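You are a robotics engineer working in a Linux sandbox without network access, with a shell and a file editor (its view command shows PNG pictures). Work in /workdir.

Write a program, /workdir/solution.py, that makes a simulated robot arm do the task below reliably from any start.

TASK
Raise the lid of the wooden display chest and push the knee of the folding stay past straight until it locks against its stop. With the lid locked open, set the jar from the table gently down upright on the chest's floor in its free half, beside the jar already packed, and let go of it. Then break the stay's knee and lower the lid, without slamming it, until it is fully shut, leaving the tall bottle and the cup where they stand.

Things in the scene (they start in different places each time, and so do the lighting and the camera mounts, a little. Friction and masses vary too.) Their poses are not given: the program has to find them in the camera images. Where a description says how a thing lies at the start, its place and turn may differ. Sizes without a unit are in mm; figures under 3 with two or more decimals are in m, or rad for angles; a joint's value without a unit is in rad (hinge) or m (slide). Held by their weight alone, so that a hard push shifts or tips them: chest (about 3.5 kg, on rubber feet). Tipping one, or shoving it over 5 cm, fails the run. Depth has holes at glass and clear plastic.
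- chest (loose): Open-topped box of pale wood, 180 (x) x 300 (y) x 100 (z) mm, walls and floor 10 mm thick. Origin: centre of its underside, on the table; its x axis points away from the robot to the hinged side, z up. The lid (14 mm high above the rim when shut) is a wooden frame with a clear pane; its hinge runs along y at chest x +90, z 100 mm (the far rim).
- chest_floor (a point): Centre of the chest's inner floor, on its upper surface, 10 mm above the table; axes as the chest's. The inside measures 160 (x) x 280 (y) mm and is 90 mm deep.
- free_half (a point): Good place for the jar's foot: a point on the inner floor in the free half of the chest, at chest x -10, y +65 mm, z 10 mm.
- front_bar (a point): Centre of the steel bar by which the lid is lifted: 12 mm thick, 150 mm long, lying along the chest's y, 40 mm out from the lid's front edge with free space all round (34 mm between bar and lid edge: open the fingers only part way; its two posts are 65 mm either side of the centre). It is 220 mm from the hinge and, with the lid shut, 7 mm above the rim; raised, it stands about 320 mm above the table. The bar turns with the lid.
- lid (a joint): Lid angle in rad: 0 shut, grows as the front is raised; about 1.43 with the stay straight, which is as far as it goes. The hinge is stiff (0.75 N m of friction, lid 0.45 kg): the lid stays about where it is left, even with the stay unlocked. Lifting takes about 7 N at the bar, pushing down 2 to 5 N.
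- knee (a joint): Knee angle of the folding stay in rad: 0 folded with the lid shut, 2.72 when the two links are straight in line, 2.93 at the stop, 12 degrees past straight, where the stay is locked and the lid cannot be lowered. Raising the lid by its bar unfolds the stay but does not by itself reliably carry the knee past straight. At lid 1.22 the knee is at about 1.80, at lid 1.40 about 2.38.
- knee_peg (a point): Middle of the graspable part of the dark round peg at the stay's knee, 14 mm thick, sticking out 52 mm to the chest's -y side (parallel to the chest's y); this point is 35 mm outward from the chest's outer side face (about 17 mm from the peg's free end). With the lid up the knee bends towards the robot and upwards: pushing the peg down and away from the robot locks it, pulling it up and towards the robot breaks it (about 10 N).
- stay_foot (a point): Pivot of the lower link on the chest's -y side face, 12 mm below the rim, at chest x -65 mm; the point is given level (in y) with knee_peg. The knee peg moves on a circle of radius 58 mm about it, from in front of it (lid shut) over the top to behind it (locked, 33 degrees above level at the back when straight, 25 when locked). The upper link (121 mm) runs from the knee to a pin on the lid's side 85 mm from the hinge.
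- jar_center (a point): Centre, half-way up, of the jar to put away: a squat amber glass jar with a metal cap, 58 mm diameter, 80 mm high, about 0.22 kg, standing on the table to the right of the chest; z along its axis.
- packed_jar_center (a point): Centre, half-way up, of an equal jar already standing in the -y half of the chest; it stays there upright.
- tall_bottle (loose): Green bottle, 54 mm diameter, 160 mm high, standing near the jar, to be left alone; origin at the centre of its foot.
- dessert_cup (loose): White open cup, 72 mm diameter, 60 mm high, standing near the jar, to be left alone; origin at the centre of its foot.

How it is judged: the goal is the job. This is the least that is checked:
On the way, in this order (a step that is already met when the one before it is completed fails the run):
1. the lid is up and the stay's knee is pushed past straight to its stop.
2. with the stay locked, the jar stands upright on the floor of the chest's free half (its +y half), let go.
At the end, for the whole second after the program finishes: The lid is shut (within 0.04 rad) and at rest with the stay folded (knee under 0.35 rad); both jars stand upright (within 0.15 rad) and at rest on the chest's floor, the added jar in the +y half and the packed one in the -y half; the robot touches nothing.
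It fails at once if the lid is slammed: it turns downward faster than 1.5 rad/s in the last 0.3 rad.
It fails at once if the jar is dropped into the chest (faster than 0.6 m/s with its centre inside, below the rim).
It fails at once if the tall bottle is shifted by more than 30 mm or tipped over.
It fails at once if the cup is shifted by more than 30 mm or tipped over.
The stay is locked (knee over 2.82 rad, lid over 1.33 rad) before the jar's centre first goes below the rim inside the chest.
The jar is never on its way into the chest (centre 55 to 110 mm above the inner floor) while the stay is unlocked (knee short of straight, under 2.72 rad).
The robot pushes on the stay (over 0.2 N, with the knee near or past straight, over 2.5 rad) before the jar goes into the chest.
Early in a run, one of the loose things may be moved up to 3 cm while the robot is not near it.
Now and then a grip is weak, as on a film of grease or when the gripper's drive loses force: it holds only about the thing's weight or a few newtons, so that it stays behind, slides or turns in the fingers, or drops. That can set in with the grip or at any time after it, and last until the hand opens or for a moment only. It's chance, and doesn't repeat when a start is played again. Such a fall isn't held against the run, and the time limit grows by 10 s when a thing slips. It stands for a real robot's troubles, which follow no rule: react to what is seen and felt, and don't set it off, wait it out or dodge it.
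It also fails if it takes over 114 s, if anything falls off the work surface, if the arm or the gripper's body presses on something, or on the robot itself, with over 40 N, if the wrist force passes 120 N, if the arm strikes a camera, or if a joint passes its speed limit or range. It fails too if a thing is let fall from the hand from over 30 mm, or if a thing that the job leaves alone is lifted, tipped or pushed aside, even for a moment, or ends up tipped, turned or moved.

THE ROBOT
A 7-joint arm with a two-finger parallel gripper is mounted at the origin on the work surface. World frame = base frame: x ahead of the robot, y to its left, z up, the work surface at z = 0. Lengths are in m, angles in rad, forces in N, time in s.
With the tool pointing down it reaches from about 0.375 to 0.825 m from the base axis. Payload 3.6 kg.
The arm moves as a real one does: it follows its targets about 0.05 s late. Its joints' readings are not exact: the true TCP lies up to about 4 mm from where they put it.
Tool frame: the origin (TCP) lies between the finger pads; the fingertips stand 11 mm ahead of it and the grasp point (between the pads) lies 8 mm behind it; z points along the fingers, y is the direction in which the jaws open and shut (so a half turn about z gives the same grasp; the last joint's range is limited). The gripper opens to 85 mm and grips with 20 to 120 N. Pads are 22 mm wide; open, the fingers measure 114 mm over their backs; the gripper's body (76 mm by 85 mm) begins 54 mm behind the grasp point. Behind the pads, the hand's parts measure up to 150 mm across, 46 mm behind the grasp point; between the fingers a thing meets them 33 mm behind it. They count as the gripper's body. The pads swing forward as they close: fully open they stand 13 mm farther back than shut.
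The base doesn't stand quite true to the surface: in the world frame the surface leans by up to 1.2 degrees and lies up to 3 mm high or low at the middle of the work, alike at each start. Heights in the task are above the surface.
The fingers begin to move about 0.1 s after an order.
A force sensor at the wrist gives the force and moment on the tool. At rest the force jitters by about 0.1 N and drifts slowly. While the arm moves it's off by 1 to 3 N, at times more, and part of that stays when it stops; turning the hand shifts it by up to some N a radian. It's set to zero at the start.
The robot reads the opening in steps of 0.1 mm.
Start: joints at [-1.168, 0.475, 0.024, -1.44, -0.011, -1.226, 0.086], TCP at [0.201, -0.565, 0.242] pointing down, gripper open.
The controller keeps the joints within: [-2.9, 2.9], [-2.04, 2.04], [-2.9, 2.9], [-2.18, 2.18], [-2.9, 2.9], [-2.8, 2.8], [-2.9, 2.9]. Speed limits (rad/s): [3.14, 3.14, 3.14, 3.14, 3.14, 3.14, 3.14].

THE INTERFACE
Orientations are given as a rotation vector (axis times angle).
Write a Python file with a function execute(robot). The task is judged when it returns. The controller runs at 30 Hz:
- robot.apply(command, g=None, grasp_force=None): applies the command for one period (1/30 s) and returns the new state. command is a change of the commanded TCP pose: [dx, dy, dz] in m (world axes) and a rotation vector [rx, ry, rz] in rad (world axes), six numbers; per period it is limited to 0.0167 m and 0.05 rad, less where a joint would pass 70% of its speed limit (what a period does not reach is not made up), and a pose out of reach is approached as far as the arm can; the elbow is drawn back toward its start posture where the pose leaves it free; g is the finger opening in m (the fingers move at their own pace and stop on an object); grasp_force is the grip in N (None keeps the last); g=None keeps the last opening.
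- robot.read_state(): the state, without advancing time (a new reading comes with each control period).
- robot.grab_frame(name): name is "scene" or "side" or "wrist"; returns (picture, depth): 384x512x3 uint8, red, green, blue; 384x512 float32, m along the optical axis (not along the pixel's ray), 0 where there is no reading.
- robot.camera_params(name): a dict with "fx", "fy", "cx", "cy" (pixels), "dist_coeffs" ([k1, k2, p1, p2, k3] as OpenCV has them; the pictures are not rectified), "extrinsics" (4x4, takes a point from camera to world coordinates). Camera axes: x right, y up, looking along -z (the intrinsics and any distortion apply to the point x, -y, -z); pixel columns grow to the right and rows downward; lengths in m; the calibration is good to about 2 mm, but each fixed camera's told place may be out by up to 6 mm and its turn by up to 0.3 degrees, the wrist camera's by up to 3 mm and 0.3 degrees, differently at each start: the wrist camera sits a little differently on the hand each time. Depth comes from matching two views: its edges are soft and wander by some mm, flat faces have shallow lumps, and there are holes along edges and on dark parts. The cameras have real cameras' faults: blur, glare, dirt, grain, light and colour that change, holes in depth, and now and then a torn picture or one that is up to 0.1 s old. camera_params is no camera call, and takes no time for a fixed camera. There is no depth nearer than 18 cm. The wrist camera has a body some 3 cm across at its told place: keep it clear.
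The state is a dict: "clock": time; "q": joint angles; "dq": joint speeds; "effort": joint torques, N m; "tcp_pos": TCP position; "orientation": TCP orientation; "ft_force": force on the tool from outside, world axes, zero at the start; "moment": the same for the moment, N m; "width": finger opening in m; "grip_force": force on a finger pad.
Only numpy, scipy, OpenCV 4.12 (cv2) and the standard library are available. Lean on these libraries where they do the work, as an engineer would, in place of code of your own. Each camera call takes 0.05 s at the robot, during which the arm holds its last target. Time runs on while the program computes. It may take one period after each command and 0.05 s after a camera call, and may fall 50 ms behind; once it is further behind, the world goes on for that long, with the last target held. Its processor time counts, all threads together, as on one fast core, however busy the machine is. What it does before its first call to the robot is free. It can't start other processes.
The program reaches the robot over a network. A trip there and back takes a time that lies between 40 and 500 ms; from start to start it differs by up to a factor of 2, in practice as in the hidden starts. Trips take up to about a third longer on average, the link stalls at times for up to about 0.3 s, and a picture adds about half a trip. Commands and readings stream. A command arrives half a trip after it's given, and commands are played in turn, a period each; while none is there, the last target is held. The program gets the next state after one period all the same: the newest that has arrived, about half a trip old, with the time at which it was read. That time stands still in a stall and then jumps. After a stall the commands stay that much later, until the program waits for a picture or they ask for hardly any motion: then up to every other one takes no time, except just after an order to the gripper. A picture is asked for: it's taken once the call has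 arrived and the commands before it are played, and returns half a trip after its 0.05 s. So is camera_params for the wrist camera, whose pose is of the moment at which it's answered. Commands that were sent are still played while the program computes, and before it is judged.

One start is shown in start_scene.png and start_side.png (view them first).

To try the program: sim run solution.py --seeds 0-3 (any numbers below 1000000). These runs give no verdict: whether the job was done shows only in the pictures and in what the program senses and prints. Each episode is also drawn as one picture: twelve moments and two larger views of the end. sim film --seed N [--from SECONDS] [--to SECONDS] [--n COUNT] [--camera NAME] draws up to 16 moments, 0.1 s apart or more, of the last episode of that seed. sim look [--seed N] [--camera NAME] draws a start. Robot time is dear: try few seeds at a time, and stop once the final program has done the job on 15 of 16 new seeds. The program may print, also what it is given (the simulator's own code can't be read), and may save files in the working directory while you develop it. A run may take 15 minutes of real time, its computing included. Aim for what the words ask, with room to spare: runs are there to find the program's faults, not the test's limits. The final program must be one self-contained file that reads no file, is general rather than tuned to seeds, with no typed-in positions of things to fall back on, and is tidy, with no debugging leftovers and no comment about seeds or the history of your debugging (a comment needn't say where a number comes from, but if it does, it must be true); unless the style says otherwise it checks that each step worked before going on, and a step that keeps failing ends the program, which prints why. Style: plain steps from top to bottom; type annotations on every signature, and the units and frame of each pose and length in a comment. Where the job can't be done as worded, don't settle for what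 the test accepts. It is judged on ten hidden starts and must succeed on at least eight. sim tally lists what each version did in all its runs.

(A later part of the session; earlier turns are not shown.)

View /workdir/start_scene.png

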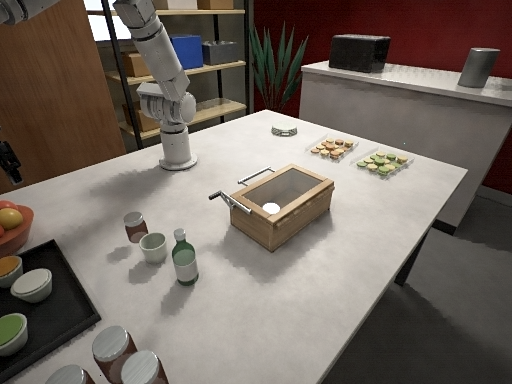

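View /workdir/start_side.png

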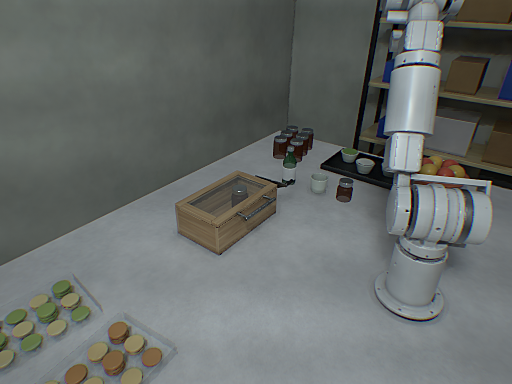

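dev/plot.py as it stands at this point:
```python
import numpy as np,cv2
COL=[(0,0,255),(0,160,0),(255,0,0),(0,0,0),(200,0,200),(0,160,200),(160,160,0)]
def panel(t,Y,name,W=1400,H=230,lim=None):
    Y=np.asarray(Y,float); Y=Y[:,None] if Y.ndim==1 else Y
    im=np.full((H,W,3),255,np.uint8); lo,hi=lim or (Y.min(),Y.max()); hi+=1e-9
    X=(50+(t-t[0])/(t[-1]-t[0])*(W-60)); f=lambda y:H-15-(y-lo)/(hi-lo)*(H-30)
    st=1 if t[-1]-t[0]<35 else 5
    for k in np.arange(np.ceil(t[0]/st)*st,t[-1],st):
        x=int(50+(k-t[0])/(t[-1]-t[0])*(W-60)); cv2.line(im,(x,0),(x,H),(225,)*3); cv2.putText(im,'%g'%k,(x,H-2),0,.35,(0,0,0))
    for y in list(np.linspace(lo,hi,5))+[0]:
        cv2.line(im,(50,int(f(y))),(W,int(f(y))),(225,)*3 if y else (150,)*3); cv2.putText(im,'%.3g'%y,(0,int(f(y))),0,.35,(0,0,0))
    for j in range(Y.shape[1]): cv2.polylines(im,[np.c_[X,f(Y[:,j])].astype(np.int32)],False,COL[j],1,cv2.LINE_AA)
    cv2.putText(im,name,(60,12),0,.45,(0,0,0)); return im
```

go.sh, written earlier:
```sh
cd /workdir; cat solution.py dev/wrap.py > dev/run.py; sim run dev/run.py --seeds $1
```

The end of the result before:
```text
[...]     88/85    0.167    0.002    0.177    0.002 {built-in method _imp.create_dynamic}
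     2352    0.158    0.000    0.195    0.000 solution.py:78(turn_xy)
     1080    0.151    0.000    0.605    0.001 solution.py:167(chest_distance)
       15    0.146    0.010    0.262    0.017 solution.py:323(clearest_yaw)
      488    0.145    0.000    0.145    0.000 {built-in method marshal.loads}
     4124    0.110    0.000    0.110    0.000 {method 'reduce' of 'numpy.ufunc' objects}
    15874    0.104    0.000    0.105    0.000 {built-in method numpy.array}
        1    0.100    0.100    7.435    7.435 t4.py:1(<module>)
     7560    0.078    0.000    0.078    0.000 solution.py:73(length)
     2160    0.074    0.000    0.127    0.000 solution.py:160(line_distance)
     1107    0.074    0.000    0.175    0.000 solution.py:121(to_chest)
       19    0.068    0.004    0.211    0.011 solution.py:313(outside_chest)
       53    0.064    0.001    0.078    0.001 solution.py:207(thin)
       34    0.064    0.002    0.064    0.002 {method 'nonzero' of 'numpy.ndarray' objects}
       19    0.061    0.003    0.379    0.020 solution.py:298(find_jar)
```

```bash
cd /workdir && time bash dev/go.sh 0
```

```text
seed 0: ran (69.78 s, 0.15 s of it while the program computed)
  peaks (forces smoothed over 0.04 s; joint_speed as a share of its limit): {'wrist_N': 54.26, 'joint_speed': 0.43}
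  printed:
    Chest(x=np.float64(0.568), y=np.float64(-0.016000000000000014), z=0.0, yaw=np.float64(-0.14999999999999947), knee=0.0) [ 0.43132477 -0.26867828 -0.00204997]
      [5.0] chest [ 0.5622 -0.0097  0.0009 -0.1433  0.0017] -0.002
      [13.9] chest [ 5.5970e-01 -8.1000e-03  1.7000e-03 -1.4240e-01  2.1127e+00] 1.342
      [16.5] chest [ 5.6180e-01 -6.8000e-03  1.5000e-03 -1.4070e-01  2.1152e+00] 1.342
      [23.3] chest [ 5.6200e-01 -8.5000e-03  2.3000e-03 -1.4340e-01  2.8762e+00] 1.427
    jar [ 0.43301715 -0.28239728  0.00063118] 1.8721065075647452 0.03931143751080664 2.651602293524811
    jar [ 0.43597092 -0.28242847  0.00113557]
    width 0.054372
    placed [-0.00999829  0.06459339  0.06146005] [-0.28958525  0.6030561   4.54445526]
    in chest [-0.00864537  0.06547189  0.0091128 ]
      [49.2] chest [ 5.618e-01 -7.400e-03  2.100e-03 -1.432e-01  2.881e+00] 1.426
      [56.4] chest [ 5.5980e-01 -7.5000e-03  2.0000e-03 -1.5220e-01  2.0108e+00] 1.309
      [59.0] chest [ 5.5790e-01 -7.2000e-03  1.3000e-03 -1.5500e-01  2.0103e+00] 1.309
      [65.2] stop 1.0 [ 1.26903435 -0.62199922 20.57998427] 0.011177999999999999
      [68.2] chest [ 0.5596 -0.0084 -0.0006 -0.1522  0.0096] 0.009
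    Done.
    log /workdir/dev/logs/6789587.pkl t 68.25
seed 0 drawn, picture: /workdir/pics/film_16_0.png
1 run

real	3m15.701s
user	0m0.077s
sys	0m0.030s
```

```bash
cd /workdir/dev && cat > tr.py <<'E'
import pickle,sys,numpy as np,cv2
from plot import panel
log,fr=pickle.load(open(sys.argv[1],'rb'))
t=np.array([l[0]['clock'] for l in log]); C=np.cumsum([l[1][:3] for l in log],0)+[0.201,-0.565,0.242]
P=np.array([l[0]['tcp_pos'] for l in log]); F=np.array([l[0]['ft_force'] for l in log]); W=np.array([[l[0]['width']*1e3,l[0]['grip_force']] for l in log])
lag=min(range(3,14),key=lambda k:np.abs(P[k:]-C[:-k]).mean()); E=(P-np.roll(C,lag,0))*1e3
ims=[]
for a,b in zip(sys.argv[2::2],sys.argv[3::2]):
    m=(t>=float(a))&(t<=float(b)); H=170
    ims.append(np.vstack([panel(t[m],(P[m]-P[m][0])*1e3,'pos',900,H),panel(t[m],E[m],'err lag %d'%lag,900,H,lim=(-8,8)),panel(t[m],F[m],'F',900,H+60),panel(t[m],W[m],'width, grip',900,H)]))
if len(ims)%2: ims.append(ims[0]*0)
cv2.imwrite('v.png',np.vstack([np.hstack(ims[i:i+2]) for i in range(0,len(ims),2)]))
E
python3 tr.py logs/6789587.pkl 5 14 16.5 24 49 57 59 68
```

View /workdir/dev/v.png

View /workdir/pics/film_16_0.png

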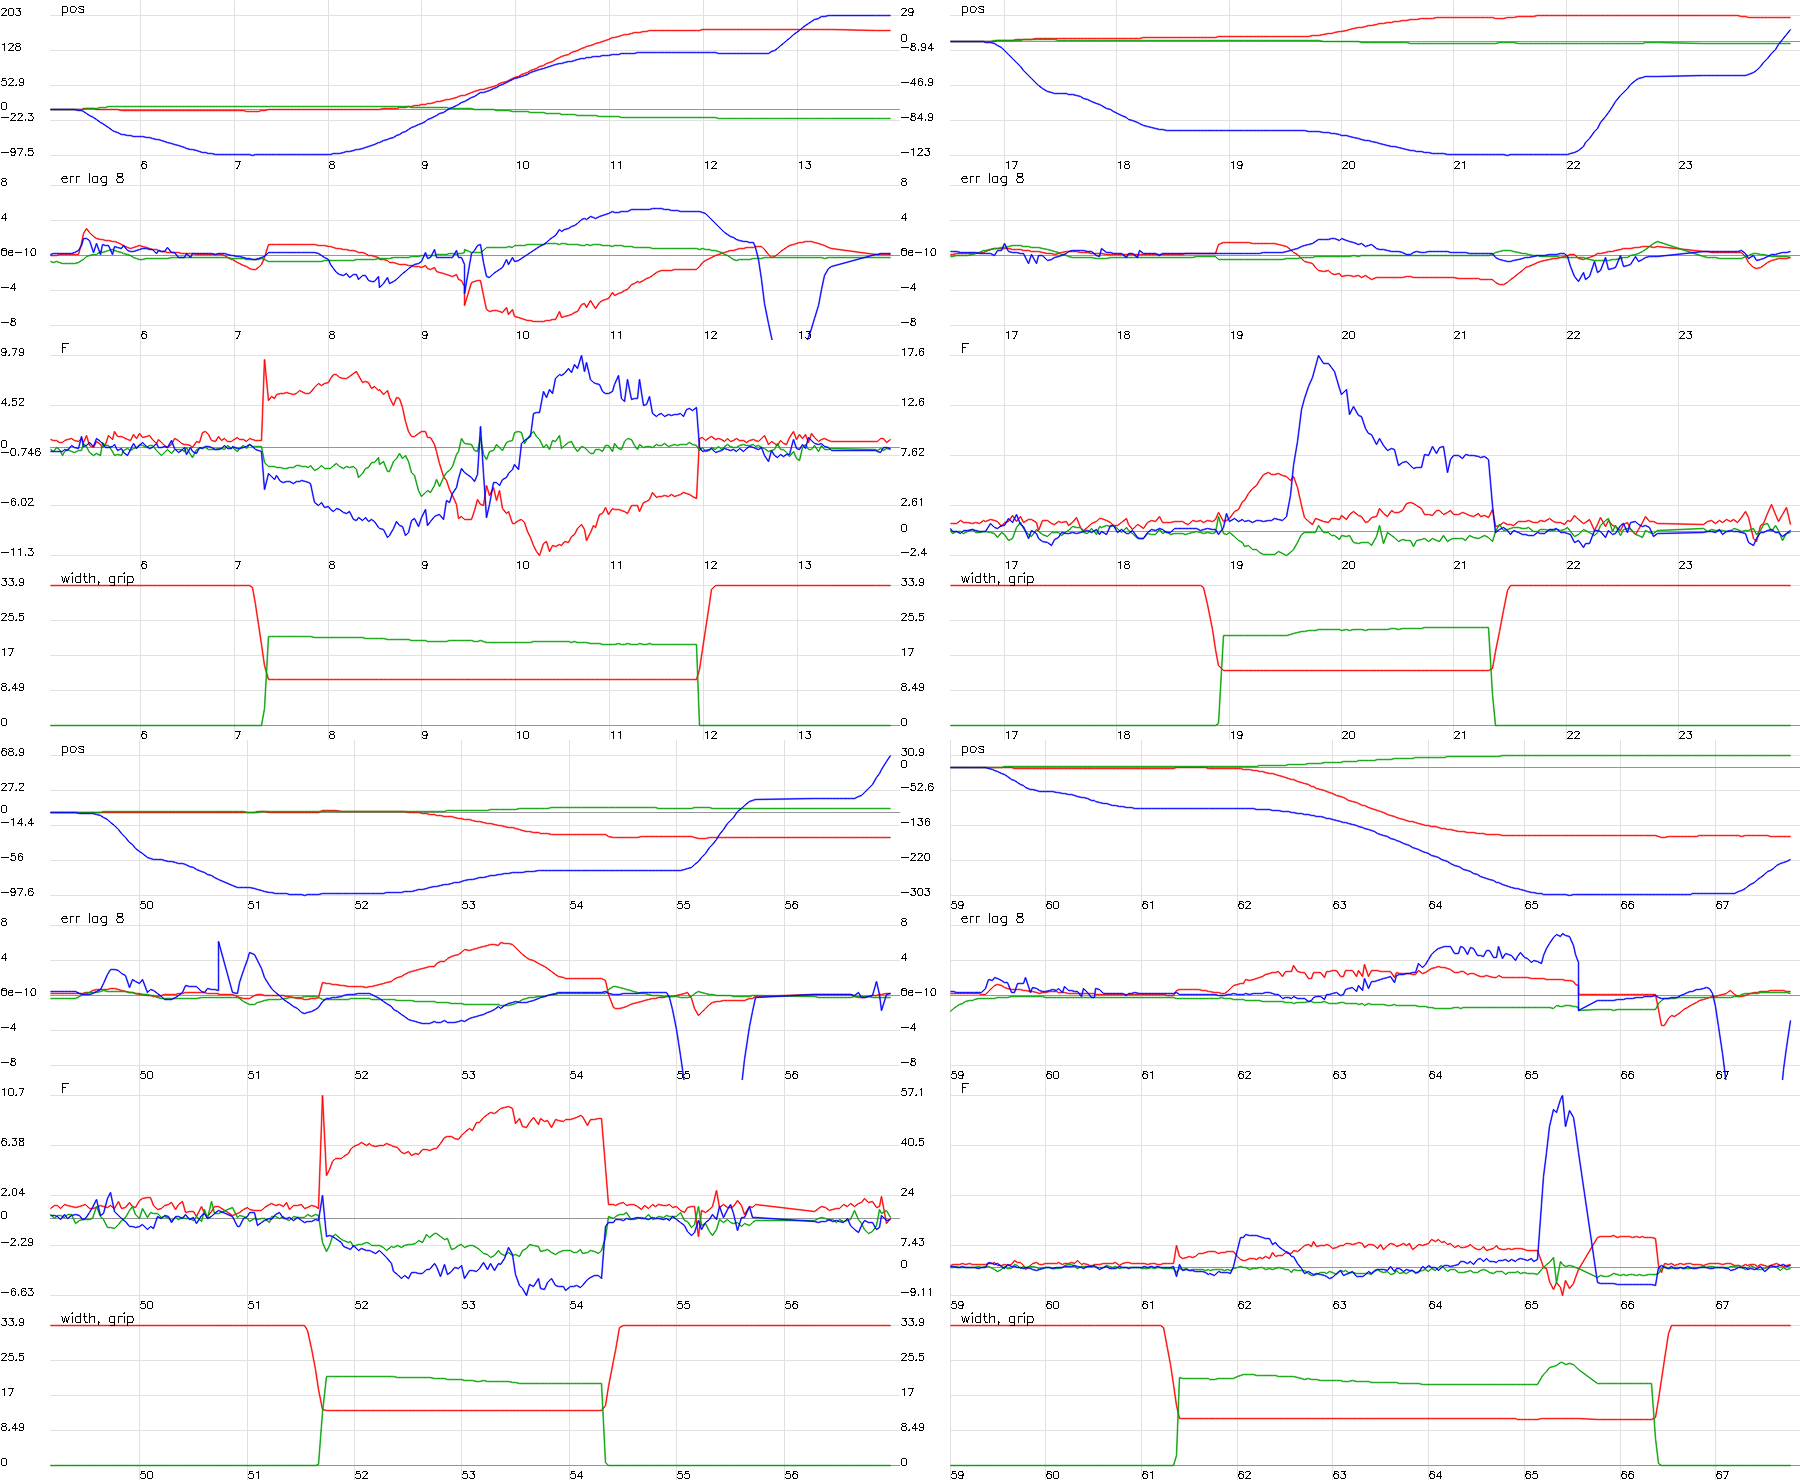

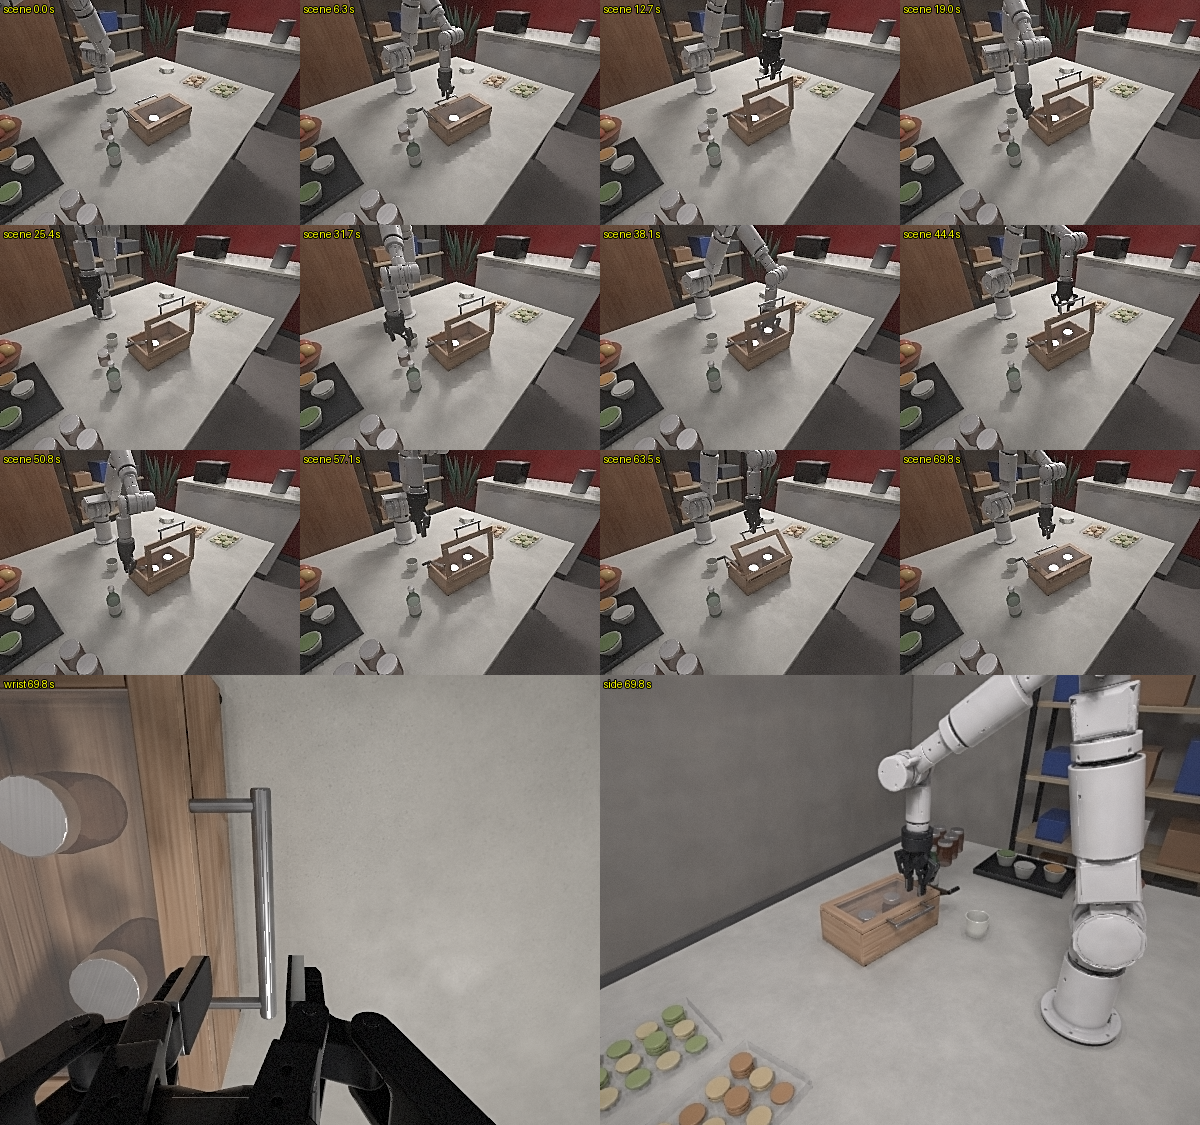

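```bash
cd /workdir/dev && python3 tr.py logs/6789587.pkl 23 36 35 49; cp v.png v1.png; cat > vw.py <<'E'
import pickle,sys,cv2,numpy as np
log,fr=pickle.load(open(sys.argv[1],'rb'))[:2]
idx=[int(a) for a in sys.argv[2:]] or range(2,len(fr))
rows=[]
for i in idx:
    n,p,d,c,st=fr[i][:5]
    dv=cv2.applyColorMap(np.clip((d-.17)/(.3 if n=='wrist' else 1.2)*255,0,255).astype(np.uint8),cv2.COLORMAP_TURBO); dv[d==0]=0
    im=np.hstack([p[...,::-1],dv]); cv2.putText(im,'%d %.1f'%(i,st['clock']),(5,25),0,.8,(0,0,255),2); rows.append(cv2.resize(im,None,fx=.8,fy=.8,interpolation=cv2.INTER_AREA))
if len(rows)%2: rows.append(rows[0]*0)
cv2.imwrite('/workdir/dev/v.png',np.vstack([np.hstack(rows[i:i+2]) for i in range(0,len(rows),2)]))
E
python3 vw.py logs/6789587.pkl
```

View /workdir/dev/v1.png

View /workdir/dev/v.png

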